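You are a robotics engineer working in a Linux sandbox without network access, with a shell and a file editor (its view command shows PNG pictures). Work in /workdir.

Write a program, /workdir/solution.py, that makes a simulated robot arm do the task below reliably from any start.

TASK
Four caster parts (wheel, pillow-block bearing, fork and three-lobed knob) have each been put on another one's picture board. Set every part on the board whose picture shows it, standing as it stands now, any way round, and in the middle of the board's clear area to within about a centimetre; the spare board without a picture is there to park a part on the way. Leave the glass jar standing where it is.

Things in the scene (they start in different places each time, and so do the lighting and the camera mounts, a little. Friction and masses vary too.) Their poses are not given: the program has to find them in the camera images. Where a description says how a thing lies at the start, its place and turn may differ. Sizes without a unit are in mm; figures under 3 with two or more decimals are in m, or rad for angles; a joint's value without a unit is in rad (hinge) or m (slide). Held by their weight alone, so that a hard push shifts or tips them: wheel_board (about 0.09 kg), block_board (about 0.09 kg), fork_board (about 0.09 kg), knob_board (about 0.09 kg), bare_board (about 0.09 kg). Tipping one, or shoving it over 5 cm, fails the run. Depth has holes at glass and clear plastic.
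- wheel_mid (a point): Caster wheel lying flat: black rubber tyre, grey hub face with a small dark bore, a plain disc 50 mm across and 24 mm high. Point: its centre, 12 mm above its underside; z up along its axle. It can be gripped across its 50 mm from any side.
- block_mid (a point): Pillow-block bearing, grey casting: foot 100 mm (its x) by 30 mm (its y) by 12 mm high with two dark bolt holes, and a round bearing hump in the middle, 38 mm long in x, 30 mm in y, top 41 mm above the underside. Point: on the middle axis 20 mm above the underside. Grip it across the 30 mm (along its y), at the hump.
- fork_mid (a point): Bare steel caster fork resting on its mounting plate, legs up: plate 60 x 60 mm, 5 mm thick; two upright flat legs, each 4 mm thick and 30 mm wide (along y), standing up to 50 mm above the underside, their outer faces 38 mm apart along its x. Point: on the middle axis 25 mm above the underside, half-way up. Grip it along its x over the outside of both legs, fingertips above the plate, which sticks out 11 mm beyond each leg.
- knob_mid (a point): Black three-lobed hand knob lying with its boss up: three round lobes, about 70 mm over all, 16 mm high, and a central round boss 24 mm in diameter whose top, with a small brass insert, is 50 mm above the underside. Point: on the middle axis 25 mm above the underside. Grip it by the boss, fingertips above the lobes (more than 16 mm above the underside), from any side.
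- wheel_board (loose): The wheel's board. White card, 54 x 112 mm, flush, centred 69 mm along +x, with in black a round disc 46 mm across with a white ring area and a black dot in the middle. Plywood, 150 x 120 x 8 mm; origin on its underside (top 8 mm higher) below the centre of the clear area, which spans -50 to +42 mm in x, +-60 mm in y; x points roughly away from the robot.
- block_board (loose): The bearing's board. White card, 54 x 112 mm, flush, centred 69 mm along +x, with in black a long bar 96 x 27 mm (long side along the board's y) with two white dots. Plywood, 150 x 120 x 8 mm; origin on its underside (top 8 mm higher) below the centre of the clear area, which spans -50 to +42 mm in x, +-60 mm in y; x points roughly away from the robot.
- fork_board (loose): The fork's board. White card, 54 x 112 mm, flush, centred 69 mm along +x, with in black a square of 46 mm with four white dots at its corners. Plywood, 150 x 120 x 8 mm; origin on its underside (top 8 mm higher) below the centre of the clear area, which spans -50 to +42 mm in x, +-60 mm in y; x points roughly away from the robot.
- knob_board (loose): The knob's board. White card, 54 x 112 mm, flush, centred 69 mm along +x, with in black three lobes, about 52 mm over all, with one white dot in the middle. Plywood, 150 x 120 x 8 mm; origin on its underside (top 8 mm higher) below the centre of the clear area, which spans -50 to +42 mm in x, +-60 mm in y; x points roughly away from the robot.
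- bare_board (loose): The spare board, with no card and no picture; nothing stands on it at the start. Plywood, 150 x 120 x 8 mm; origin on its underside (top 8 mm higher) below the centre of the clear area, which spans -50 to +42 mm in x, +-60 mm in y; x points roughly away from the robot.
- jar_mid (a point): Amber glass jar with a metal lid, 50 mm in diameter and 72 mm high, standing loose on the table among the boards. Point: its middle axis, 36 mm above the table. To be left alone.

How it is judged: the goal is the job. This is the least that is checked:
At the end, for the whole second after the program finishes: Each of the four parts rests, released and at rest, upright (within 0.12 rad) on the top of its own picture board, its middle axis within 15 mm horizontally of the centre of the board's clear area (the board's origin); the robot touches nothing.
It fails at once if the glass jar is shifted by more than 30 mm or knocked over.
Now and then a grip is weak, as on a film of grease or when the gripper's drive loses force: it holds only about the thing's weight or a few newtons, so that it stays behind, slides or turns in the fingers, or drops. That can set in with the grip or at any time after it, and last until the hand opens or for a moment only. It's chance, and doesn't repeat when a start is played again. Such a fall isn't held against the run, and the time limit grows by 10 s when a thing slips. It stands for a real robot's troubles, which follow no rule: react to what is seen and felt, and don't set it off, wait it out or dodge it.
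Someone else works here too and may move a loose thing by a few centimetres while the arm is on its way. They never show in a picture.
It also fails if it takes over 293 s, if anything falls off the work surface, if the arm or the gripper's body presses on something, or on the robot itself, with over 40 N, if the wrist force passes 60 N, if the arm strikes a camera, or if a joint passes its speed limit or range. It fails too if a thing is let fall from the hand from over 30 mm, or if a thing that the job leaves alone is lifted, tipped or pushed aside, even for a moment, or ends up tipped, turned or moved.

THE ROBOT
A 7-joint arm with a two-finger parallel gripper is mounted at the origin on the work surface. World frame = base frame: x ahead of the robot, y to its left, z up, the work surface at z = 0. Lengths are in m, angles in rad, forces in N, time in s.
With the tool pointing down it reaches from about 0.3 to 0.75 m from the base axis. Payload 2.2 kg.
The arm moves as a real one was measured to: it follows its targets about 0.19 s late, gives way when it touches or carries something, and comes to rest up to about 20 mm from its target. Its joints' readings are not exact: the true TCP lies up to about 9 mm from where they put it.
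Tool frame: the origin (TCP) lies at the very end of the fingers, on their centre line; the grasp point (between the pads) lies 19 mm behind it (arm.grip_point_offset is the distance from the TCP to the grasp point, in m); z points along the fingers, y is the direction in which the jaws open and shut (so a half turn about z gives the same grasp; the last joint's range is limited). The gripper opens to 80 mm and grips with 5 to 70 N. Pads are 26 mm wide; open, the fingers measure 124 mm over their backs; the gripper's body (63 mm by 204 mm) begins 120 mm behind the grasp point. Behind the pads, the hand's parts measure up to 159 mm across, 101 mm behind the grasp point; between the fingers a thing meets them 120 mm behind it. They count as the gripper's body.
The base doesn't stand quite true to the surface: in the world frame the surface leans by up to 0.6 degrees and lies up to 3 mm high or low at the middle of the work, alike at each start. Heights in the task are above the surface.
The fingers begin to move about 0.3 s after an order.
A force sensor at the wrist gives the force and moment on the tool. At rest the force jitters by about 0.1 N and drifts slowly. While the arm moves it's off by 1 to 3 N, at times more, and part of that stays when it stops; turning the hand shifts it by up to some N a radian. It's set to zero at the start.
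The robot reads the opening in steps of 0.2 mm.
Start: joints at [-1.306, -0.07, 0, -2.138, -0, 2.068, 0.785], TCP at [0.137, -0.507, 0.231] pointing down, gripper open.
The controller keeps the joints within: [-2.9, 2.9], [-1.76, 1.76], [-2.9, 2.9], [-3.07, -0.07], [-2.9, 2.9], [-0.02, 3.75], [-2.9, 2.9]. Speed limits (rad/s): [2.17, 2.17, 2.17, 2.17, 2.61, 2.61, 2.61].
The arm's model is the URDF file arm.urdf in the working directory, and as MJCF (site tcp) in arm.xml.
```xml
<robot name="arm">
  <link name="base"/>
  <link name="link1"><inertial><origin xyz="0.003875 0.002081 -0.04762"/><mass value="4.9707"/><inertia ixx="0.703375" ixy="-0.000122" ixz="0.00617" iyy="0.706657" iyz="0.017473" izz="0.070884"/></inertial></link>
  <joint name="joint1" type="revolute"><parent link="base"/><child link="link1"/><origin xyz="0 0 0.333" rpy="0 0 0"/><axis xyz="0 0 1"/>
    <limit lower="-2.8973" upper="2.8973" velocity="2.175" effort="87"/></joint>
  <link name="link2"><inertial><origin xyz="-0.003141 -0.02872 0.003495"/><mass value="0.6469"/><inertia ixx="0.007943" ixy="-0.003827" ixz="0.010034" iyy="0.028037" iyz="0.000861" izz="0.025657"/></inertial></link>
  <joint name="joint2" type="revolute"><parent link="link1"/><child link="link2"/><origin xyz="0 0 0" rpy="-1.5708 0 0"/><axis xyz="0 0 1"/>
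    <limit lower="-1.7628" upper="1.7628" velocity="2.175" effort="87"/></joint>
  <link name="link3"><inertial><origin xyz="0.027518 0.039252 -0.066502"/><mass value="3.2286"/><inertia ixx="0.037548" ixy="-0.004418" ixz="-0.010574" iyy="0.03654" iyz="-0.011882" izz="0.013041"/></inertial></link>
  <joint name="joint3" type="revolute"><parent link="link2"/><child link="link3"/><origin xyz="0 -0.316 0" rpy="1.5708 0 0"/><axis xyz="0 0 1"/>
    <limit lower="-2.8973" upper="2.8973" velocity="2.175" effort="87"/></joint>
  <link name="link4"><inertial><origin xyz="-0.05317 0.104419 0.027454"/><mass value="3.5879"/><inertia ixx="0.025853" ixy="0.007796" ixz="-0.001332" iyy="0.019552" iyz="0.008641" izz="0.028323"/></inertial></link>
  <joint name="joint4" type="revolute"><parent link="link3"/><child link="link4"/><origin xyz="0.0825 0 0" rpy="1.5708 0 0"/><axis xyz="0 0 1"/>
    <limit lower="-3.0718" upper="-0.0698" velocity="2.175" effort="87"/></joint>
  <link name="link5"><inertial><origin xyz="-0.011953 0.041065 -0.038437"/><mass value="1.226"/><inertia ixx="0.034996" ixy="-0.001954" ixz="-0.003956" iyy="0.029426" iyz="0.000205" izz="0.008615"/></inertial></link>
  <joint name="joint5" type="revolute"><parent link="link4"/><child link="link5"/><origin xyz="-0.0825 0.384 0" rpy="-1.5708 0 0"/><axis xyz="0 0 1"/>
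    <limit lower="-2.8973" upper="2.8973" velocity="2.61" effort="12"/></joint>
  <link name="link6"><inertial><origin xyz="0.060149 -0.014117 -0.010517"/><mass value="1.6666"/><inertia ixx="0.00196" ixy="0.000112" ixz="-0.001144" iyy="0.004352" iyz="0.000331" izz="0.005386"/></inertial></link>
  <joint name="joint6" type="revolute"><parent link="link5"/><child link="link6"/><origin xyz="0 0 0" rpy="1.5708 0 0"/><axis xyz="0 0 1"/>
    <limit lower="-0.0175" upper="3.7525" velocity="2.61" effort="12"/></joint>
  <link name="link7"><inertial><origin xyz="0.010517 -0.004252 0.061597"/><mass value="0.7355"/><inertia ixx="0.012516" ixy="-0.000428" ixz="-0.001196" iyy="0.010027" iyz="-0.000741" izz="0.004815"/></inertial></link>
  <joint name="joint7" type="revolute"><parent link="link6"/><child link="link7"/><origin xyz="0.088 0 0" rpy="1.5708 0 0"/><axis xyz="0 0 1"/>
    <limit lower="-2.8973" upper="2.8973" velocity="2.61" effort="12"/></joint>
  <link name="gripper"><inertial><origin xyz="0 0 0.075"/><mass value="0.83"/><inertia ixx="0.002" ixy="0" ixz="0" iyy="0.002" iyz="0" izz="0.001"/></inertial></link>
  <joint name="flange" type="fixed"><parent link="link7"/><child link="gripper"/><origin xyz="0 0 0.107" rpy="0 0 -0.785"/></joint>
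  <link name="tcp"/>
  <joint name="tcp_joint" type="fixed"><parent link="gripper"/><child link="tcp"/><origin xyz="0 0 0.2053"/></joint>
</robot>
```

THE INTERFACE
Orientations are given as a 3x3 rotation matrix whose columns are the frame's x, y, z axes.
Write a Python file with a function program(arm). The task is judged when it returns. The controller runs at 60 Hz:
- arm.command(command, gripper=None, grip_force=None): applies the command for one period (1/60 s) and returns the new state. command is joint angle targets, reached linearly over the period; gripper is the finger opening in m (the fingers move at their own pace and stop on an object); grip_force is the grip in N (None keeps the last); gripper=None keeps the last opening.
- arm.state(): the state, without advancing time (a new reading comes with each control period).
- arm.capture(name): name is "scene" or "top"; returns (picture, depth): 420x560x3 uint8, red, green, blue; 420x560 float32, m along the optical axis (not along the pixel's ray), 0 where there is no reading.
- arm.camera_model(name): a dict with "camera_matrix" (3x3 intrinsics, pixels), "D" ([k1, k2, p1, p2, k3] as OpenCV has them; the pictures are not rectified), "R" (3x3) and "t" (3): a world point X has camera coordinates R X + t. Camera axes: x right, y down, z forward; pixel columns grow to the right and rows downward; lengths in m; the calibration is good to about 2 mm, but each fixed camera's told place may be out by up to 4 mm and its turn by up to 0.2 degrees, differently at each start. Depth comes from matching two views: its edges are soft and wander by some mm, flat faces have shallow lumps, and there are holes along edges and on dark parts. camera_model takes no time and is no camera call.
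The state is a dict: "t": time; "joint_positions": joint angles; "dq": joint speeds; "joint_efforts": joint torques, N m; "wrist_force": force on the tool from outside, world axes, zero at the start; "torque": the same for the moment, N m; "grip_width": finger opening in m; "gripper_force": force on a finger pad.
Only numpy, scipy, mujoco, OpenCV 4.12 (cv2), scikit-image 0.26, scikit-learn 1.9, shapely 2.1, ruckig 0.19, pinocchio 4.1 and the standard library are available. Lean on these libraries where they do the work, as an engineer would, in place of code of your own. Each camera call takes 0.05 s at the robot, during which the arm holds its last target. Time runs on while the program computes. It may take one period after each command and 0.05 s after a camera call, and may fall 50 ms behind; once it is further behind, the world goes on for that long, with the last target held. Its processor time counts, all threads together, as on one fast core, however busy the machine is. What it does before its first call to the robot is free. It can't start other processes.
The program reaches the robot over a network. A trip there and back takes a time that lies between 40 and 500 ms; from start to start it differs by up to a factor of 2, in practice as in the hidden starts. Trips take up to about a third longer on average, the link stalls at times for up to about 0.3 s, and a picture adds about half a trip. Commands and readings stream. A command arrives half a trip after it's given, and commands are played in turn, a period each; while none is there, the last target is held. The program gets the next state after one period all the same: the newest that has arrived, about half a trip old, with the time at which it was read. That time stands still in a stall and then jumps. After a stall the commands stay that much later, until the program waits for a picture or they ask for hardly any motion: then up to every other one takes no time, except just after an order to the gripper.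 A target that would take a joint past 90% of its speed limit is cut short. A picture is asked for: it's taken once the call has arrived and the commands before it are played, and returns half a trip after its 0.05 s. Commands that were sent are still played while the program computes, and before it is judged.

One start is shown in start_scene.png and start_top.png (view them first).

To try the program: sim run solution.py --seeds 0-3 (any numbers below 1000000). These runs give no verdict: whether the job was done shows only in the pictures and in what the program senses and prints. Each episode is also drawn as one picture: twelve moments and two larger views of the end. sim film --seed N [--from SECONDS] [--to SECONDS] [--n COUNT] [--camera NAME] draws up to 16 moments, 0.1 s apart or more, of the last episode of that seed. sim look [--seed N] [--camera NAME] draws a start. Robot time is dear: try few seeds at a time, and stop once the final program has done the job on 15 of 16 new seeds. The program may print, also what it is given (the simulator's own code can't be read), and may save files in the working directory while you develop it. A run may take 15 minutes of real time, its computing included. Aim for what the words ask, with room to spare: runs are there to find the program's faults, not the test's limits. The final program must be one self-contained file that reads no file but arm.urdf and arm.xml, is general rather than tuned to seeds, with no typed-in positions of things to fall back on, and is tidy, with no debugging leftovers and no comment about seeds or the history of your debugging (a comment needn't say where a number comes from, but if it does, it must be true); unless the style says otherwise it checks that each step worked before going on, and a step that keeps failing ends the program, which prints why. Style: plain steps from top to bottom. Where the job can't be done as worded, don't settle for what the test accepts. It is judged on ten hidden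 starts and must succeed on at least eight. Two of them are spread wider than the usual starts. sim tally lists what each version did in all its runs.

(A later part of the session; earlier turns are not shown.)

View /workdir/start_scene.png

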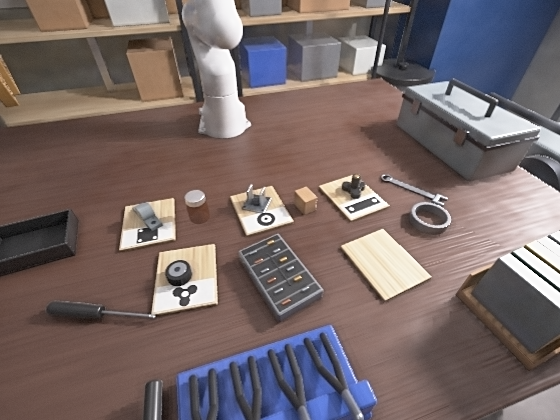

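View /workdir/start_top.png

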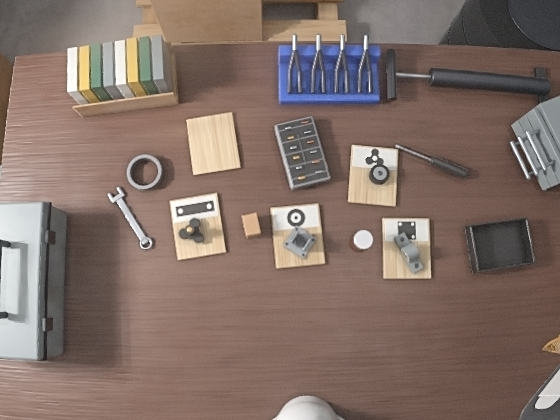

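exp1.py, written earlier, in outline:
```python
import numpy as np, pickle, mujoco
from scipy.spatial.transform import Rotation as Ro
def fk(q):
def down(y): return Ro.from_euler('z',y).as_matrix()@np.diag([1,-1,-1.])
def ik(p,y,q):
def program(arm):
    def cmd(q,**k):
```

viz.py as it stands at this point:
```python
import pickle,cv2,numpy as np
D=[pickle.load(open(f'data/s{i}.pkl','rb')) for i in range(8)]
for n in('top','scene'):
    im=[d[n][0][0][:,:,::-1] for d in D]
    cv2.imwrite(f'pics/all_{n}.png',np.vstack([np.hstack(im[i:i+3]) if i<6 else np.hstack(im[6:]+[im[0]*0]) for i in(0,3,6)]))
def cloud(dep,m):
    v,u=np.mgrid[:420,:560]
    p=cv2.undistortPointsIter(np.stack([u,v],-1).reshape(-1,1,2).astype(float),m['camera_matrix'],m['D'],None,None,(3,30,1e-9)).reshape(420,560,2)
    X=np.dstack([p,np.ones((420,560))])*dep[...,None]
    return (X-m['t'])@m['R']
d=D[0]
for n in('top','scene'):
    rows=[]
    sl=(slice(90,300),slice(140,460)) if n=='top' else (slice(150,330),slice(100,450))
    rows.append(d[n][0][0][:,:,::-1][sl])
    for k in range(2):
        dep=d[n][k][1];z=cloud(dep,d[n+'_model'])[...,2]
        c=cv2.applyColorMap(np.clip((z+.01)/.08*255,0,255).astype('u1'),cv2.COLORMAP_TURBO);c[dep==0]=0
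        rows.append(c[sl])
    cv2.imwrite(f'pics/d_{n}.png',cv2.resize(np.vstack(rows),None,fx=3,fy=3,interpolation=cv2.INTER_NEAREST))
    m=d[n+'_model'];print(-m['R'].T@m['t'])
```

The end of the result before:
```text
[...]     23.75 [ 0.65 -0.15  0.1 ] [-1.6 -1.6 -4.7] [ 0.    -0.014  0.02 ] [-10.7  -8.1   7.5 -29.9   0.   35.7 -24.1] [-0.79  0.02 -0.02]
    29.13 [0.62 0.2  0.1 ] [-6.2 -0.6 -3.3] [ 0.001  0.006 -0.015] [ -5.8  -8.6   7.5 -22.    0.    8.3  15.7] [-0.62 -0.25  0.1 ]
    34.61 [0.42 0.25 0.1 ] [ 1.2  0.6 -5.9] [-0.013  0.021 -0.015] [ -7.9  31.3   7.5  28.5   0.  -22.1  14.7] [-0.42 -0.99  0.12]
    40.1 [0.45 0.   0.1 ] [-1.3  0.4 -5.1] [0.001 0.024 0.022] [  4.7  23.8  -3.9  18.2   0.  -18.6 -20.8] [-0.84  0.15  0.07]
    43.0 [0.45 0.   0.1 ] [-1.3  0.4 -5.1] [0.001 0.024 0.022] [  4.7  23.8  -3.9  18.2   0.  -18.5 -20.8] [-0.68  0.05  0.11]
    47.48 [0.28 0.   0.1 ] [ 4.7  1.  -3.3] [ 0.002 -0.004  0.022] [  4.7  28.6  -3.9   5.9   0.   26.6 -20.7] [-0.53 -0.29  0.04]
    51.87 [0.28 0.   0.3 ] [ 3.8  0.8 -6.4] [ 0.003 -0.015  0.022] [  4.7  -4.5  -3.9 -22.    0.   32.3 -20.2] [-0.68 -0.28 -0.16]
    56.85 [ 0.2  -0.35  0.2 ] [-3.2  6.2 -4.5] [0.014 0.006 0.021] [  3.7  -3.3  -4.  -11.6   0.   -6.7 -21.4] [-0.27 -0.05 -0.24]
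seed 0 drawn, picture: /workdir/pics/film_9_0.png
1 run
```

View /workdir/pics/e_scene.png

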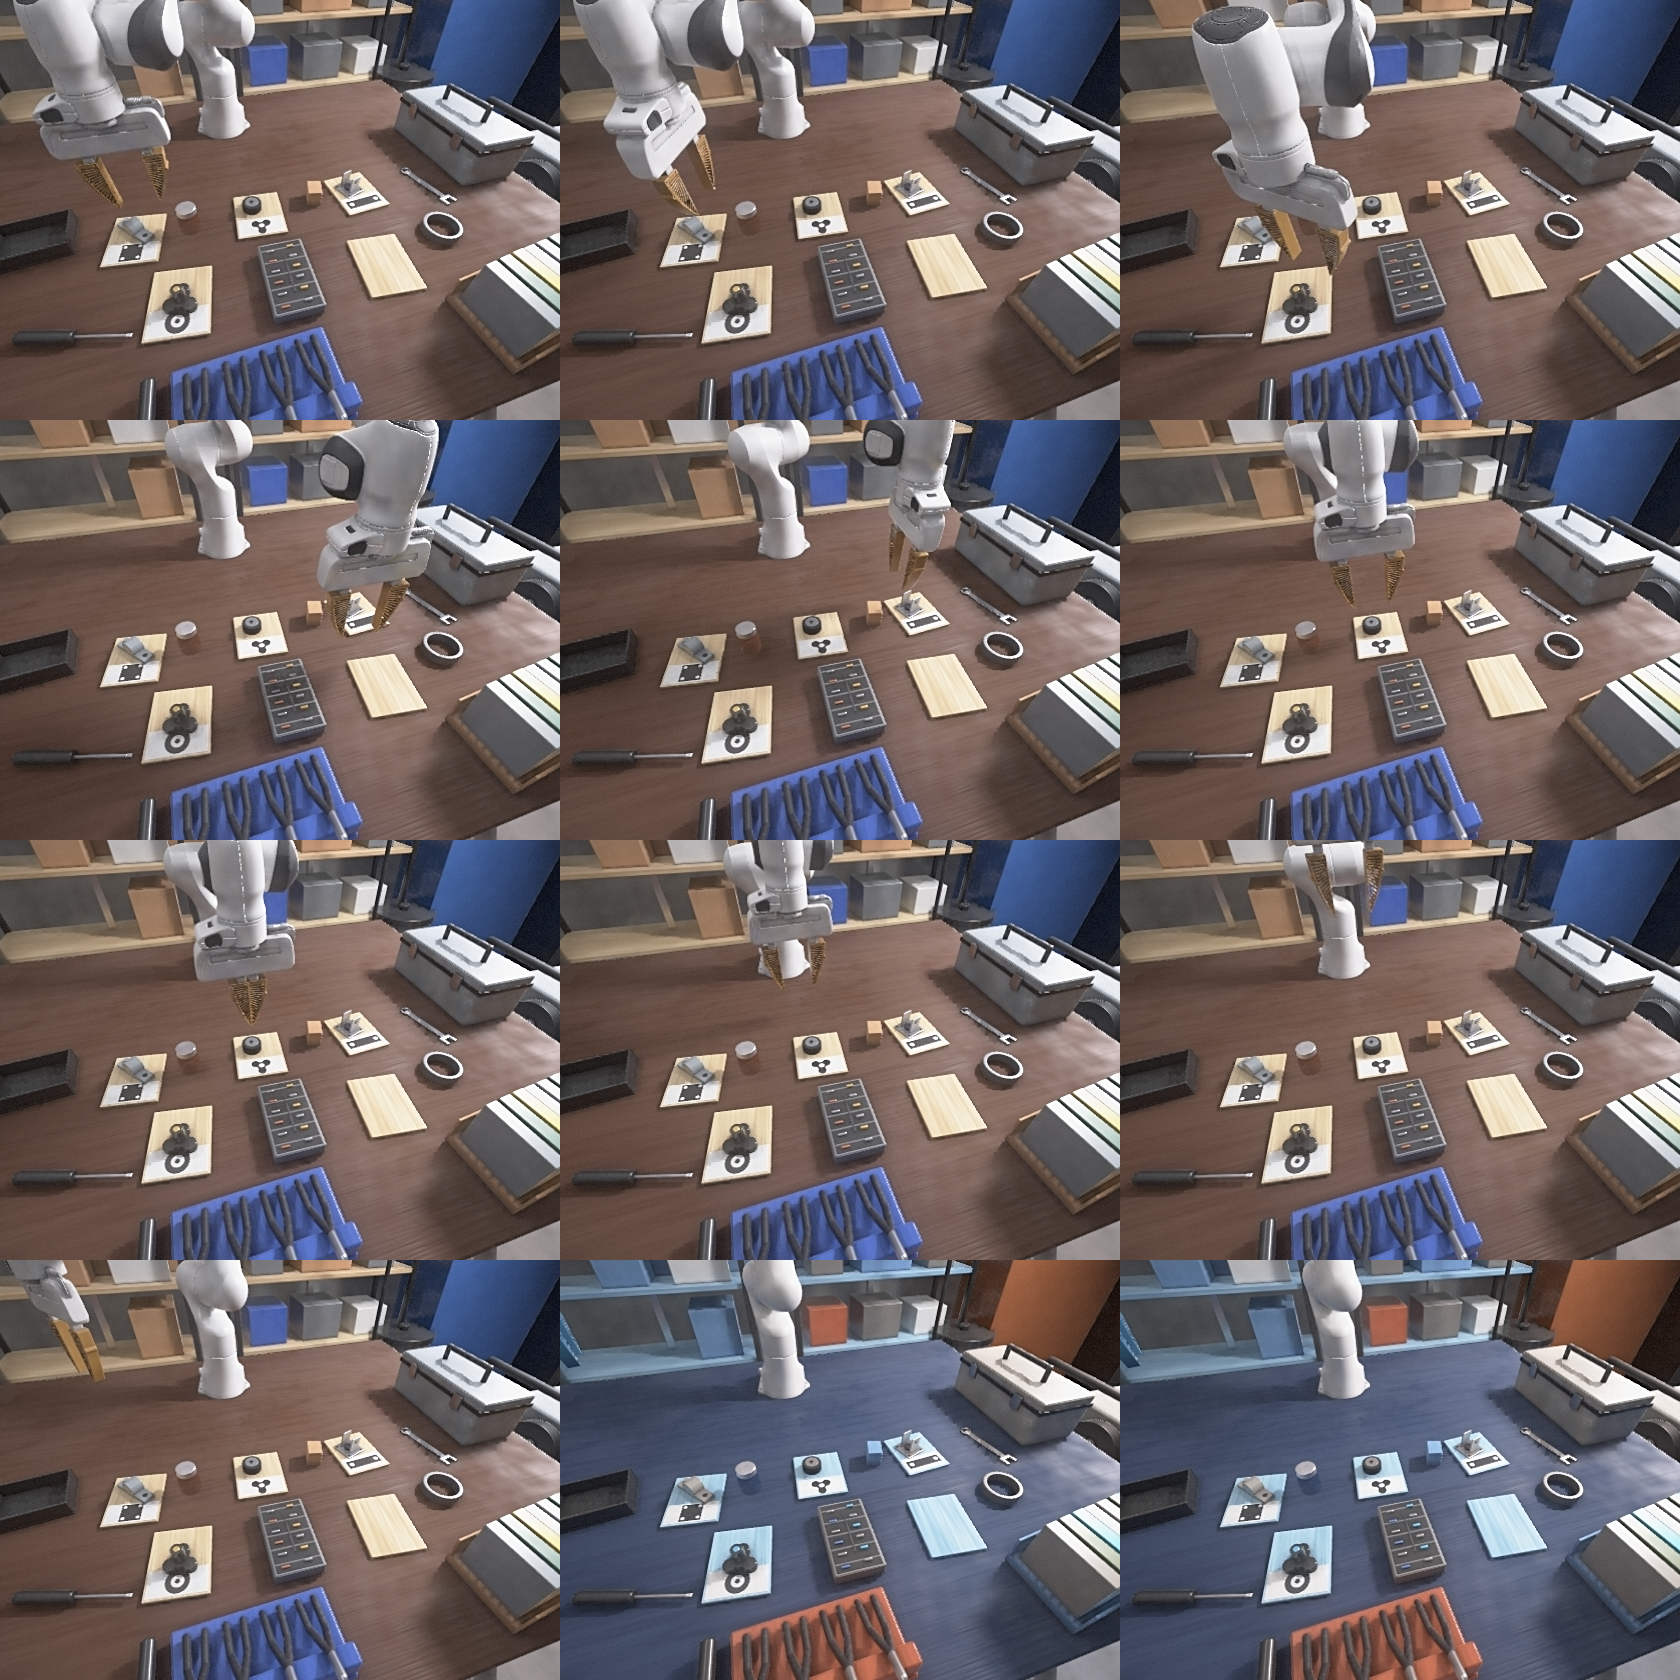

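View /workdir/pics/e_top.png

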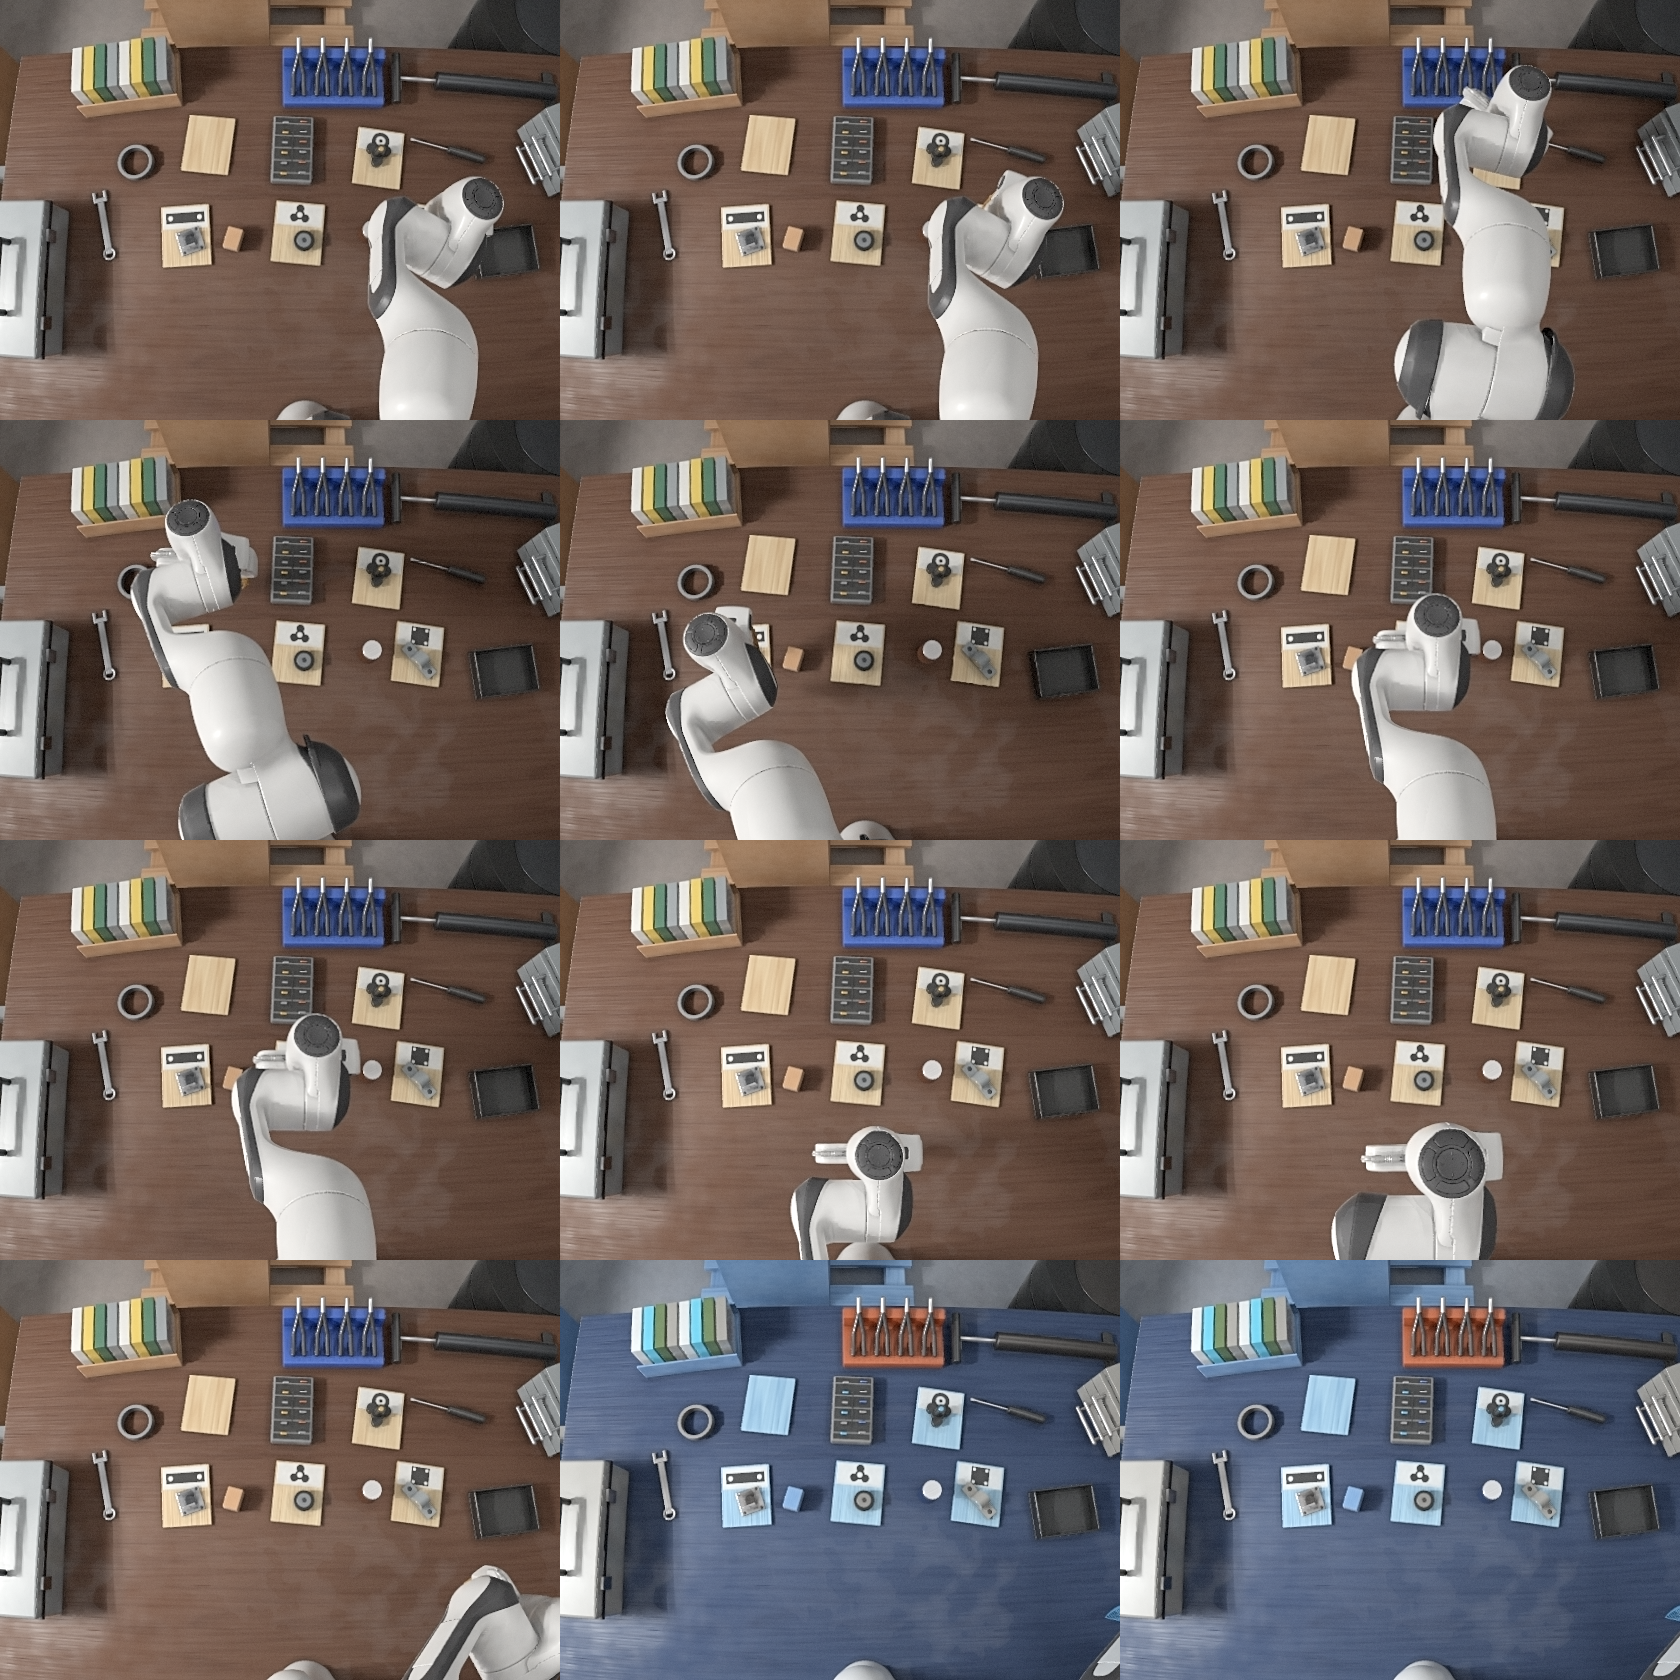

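```bash
cd /workdir; cat > id.py <<'E'
import pickle,numpy as np,mujoco,cv2
from exp1 import *
np.set_printoptions(precision=3,suppress=True,linewidth=170)
log,caps,ms,mt=pickle.load(open('data/exp1.pkl','rb'))
qc=np.array([l[0] for l in log]);S=[l[1] for l in log]
t=np.array([s['t'] for s in S]);q=np.array([s['joint_positions'] for s in S]);dq=np.array([s['dq'] for s in S]);tau=np.array([s['joint_efforts'] for s in S])
print(np.unique(np.round(np.diff(t),3),return_counts=True))
g=[]
for a in q:
    Dt.qpos[:]=a;Dt.qvel[:]=0;mujoco.mj_forward(M,Dt);g.append(Dt.qfrc_bias.copy())
g=np.array(g)
# rest samples
idx=[i for i in range(80,len(qc)) if abs(qc[i]-qc[i-80]).max()<1e-9 and abs(dq[i]).max()<.003]
ends=[i for i in idx if i+1 not in idx]
for i in ends: print(i,(qc[i]-q[i])*1e3,tau[i]-g[i])
A=[];b=[]
for i in idx:
    e=qc[i]-q[i];J=fk(q[i])[2]
    A.append(np.c_[np.diag(e),J[:3].T@J[:3]@e,J[3:].T@J[3:]@e]);b.append(tau[i]-g[i])
A=np.vstack(A);b=np.concatenate(b);x=np.linalg.lstsq(A,b,rcond=None)[0];print(x,np.std(A@x-b),np.std(b))
for i in range(0,240,8): print(i,round(t[i],3),qc[i][[0,1,3]],q[i][[0,1,3]],tau[i]-g[i],S[i]['wrist_force'])
print([ (round(s['t'],2),round(s['grip_width'],4),round(s['gripper_force'],1)) for s in S if 41<s['t']<46][::5])
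from viz import cloud
tiles=[]
for c in caps[1:8]:
    p,R,_=fk(c[2]['joint_positions'])
    P=np.array([p,p+R[:,1]*.04,p-R[:,1]*.04])
    uv=cv2.projectPoints(P,cv2.Rodrigues(ms['R'])[0],ms['t'],ms['camera_matrix'],ms['D'])[0][:,0]
    u,v=uv[0].astype(int);u0=u-65;v0=v-95
    im=c[0][0][v0:v0+120,u0:u0+120,::-1];dep=c[0][1];z=cloud(dep,ms)[...,2]
    cz=cv2.applyColorMap(np.clip((z)/.3*255,0,255).astype('u1'),cv2.COLORMAP_TURBO);cz[dep==0]=0
    a=[cv2.resize(x,None,fx=4,fy=4,interpolation=cv2.INTER_NEAREST) for x in(im,cz[v0:v0+120,u0:u0+120])]
    for x in a:
        for w in uv: cv2.circle(x,tuple(((w-[u0,v0]+.5)*4).astype(int).tolist()),3,(0,255,0),-1)
    tiles.append(np.hstack(a))
tiles.append(tiles[0]*0)
cv2.imwrite('pics/f.png',np.vstack([np.hstack(tiles[i:i+2]) for i in(0,2,4,6)]))
E
python id.py
```

View /workdir/pics/f.png

```text
(array([0.   , 0.008, 0.017, 0.025, 0.033, 0.042, 0.05 , 0.058, 0.067, 0.075, 0.083, 0.092, 0.1  , 0.108, 0.117, 0.133, 0.142, 0.15 , 0.175, 0.192, 0.208, 1.283, 1.342,
       1.433, 1.442, 1.475, 1.5  , 1.508]), array([ 267,  132, 2020,   27,   23,   18,   19,    7,   10,    9,    5,    5,    3,    4,    1,    2,    1,    1,    1,    2,    1,    1,    1,    2,    1,    2,    1,
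          1]))
240 [  8.109   8.582  -7.462  15.683  -0.005   6.81  -14.624] [ 0.411 -0.511 -0.304  1.745 -0.109  0.729 -0.448]
402 [  8.109 -11.133  -7.462 -11.821  -0.01   20.029 -14.606] [ 0.369 -1.199 -0.307  0.226 -0.178  0.826 -0.45 ]
582 [  8.109 -11.137  -7.463 -11.821  -0.009  20.024 -14.606] [ 0.37  -1.201 -0.309  0.229 -0.186  0.811 -0.452]
702 [ 9.923  0.207 -7.463  3.4   -0.009 16.144 -9.928] [ 0.594 -0.909 -0.159  1.204 -0.143  0.912 -0.363]
822 [10.25   8.375 -7.461 13.522 -0.009 12.14  -5.329] [ 0.588 -0.558 -0.172  1.7   -0.092  0.887 -0.247]
942 [10.733  2.247 -7.462  5.218 -0.01  14.315  3.102] [ 0.535 -0.72  -0.238  1.18  -0.007  0.824 -0.055]
1182 [ 10.714   8.142  -7.462  29.922  -0.008 -35.644  24.141] [ 0.472 -0.913 -0.276  1.797  0.179 -0.755  0.467]
1422 [  5.816   8.646  -7.464  22.016  -0.009  -8.306 -15.671] [-0.111 -0.897 -0.637  1.714 -0.181  0.18  -0.457]
1662 [  7.907 -31.337  -7.461 -28.495  -0.011  22.05  -14.705] [ 0.324 -2.63  -0.336 -0.388 -0.186  0.835 -0.464]
1998 [ -4.704 -23.845   3.898 -18.217  -0.01   18.546  20.825] [-0.819 -2.089 -0.436  0.142  0.243  0.841  0.457]
2178 [ -4.713 -28.608   3.899  -5.877  -0.008 -26.624  20.651] [-0.618 -1.209 -0.214 -0.221  0.221 -0.774  0.449]
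2358 [ -4.712   4.492   3.902  21.969  -0.004 -32.286  20.153] [-0.544 -0.505 -0.192  1.543  0.048 -0.825  0.452]
2567 [-3.711  3.31   3.975 11.564 -0.007  6.705 21.399] [-0.525 -0.675 -0.175  1.743  0.165  0.721  0.447]
[  38.492   46.639   48.944   43.163 1327.821   15.163    6.246  201.625   16.634] 0.14620146709266468 0.8426120215495652
0 1.25 [-1.306 -0.07  -2.138] [-1.306 -0.065 -2.137] [-0.045 -0.713 -0.042  0.458  0.009  0.125 -0.082] [-0.046 -0.046 -0.08 ]
8 1.375 [-1.305 -0.071 -2.139] [-1.306 -0.065 -2.137] [-0.035 -0.708 -0.044  0.454  0.015  0.126 -0.082] [ 0.148 -0.132  0.015]
16 1.467 [-1.299 -0.075 -2.144] [-1.306 -0.065 -2.137] [-0.045 -0.708 -0.045  0.457  0.019  0.127 -0.066] [-0.028  0.068  0.094]
24 1.583 [-1.283 -0.085 -2.157] [-1.306 -0.065 -2.137] [-0.04  -0.705 -0.043  0.459  0.02   0.131 -0.084] [0.15  0.065 0.069]
32 1.708 [-1.256 -0.1   -2.179] [-1.306 -0.065 -2.137] [-0.043 -0.701 -0.036  0.457  0.015  0.131 -0.082] [ 0.087 -0.045  0.074]
40 1.908 [-1.216 -0.121 -2.207] [-1.306 -0.065 -2.137] [ 0.17  -0.712  0.128  0.398  0.021  0.131 -0.132] [ 0.045 -0.085 -0.034]
48 2.05 [-1.162 -0.144 -2.238] [-1.306 -0.065 -2.137] [ 1.34  -0.858  1.055  0.026 -0.02   0.078 -0.375] [-0.004 -0.191 -0.144]
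56 2.15 [-1.096 -0.166 -2.269] [-1.302 -0.065 -2.138] [ 1.859 -1.185  1.525 -0.372 -0.013  0.034 -0.485] [-0.971  0.281 -0.398]
64 2.267 [-1.02  -0.183 -2.294] [-1.29  -0.065 -2.14 ] [ 1.968 -2.18   1.692 -0.452  0.03   0.164 -0.467] [-0.948  0.174  0.789]
72 2.433 [-0.937 -0.191 -2.311] [-1.255 -0.068 -2.152] [ 1.84  -3.504  1.673 -0.223  0.071  0.488 -0.46 ] [-0.223 -0.166 -1.17 ]
80 2.525 [-0.852 -0.189 -2.318] [-1.226 -0.075 -2.165] [ 1.746 -3.541  1.592 -0.163  0.085  0.659 -0.449] [-2.16  -0.955 -0.228]
88 2.717 [-0.771 -0.178 -2.313] [-1.147 -0.103 -2.202] [ 1.404 -2.836  1.254 -0.274  0.1    0.835 -0.424] [ 0.064  1.73  -1.735]
96 2.792 [-0.697 -0.158 -2.3  ] [-1.109 -0.115 -2.219] [ 1.216 -2.541  1.073 -0.292  0.121  0.819 -0.422] [ 0.108  0.098 -1.411]
104 2.925 [-0.634 -0.135 -2.282] [-1.034 -0.136 -2.248] [ 0.865 -2.215  0.782 -0.22   0.112  0.818 -0.408] [ 1.393 -0.634 -0.174]
112 3.092 [-0.584 -0.113 -2.262] [-0.93  -0.152 -2.274] [ 0.452 -2.03   0.431 -0.135  0.091  0.822 -0.404] [-0.013  2.478  0.812]
120 3.25 [-0.547 -0.093 -2.244] [-0.83  -0.155 -2.287] [-1.042 -1.685 -0.737 -0.053  0.075  0.784 -0.285] [ 0.65  -0.075  0.448]
128 3.383 [-0.524 -0.079 -2.231] [-0.765 -0.155 -2.291] [ 0.261 -0.705  0.004  0.014  0.014  0.851 -0.459] [-0.846 -0.369 -1.081]
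136 3.458 [-0.511 -0.072 -2.223] [-0.733 -0.154 -2.291] [ 0.98   0.033  0.527  0.1    0.082  0.82  -0.409] [-0.592 -0.158  0.36 ]
144 3.625 [-0.507 -0.069 -2.221] [-0.657 -0.147 -2.291] [ 0.143  0.179 -0.072  1.55   0.031  0.788 -0.407] [-1.385 -0.521 -1.757]
152 3.783 [-0.507 -0.069 -2.221] [-0.592 -0.131 -2.284] [-0.583 -0.315 -0.699  2.015 -0.035  0.844 -0.402] [-0.192 -0.202  0.913]
160 3.892 [-0.507 -0.069 -2.221] [-0.56  -0.116 -2.272] [-0.574 -0.539 -0.782  1.827 -0.05   0.819 -0.419] [ 0.152  0.376 -1.071]
168 4.05 [-0.507 -0.069 -2.221] [-0.53  -0.096 -2.254] [-0.286 -0.741 -0.697  1.697 -0.06   0.795 -0.428] [-0.148  0.062  0.078]
176 4.125 [-0.507 -0.069 -2.221] [-0.522 -0.089 -2.247] [-0.146 -0.784 -0.628  1.679 -0.087  0.782 -0.429] [-0.228 -0.959 -0.386]
184 4.308 [-0.507 -0.069 -2.221] [-0.515 -0.079 -2.238] [ 0.299 -0.73  -0.38   1.718 -0.095  0.741 -0.46 ] [-0.339 -0.124 -0.562]
192 4.392 [-0.507 -0.069 -2.221] [-0.515 -0.078 -2.237] [ 0.381 -0.62  -0.296  1.727 -0.105  0.731 -0.45 ] [-0.913 -0.23  -0.346]
200 4.55 [-0.507 -0.069 -2.221] [-0.515 -0.078 -2.236] [ 0.396 -0.511 -0.311  1.72  -0.107  0.72  -0.456] [-0.564 -0.056 -0.203]
208 4.7 [-0.507 -0.069 -2.221] [-0.515 -0.078 -2.236] [ 0.399 -0.522 -0.305  1.742 -0.109  0.717 -0.466] [-0.883 -0.18  -0.087]
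216 4.825 [-0.507 -0.069 -2.221] [-0.515 -0.078 -2.236] [ 0.399 -0.508 -0.308  1.74  -0.088  0.725 -0.457] [-0.93  -0.275 -0.261]
224 4.9 [-0.507 -0.069 -2.221] [-0.515 -0.078 -2.236] [ 0.395 -0.519 -0.303  1.731 -0.103  0.725 -0.449] [-0.758 -0.23  -0.228]
232 5.108 [-0.507 -0.069 -2.221] [-0.515 -0.078 -2.236] [ 0.41  -0.526 -0.307  1.734 -0.101  0.728 -0.457] [-0.899 -0.362 -0.023]
[(41.38, 0.0804, 0.0), (41.53, 0.0804, 0.0), (41.61, 0.0804, 0.0), (41.69, 0.0804, 0.0), (41.75, 0.0804, 0.0), (41.87, 0.0804, 0.0), (41.95, 0.0804, 0.0), (42.02, 0.0804, 0.0), (42.09, 0.0804, 0.0), (42.11, 0.0804, 0.0), (42.19, 0.0783, 0.0), (42.37, 0.0623, 0.0), (42.45, 0.0539, 0.0), (42.53, 0.0457, 0.0), (42.62, 0.0374, 0.0), (42.67, 0.0315, 0.0), (42.75, 0.024, 0.0), (42.81, 0.0181, 0.0), (42.92, 0.0073, 0.0), (43.0, 0.0014, 0.0), (44.54, 0.0005, 0.0), (44.66, 0.0005, 0.0), (44.75, 0.0005, 0.0), (44.83, 0.0005, 0.0), (44.92, 0.0005, 0.0), (45.0, 0.0005, 0.0), (45.08, 0.0005, 0.0), (45.16, 0.0005, 0.0), (45.24, 0.0006, 0.0), (45.33, 0.0067, 0.0), (45.41, 0.0138, 0.0), (45.49, 0.022, 0.0), (45.56, 0.0287, 0.0), (45.56, 0.0287, 0.0), (45.76, 0.0487, 0.0), (45.83, 0.0561, 0.0), (45.92, 0.0645, 0.0), (45.93, 0.0662, 0.0)]
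[0.304 0.044 1.178]
[ 1.01  -0.099  0.547]
```

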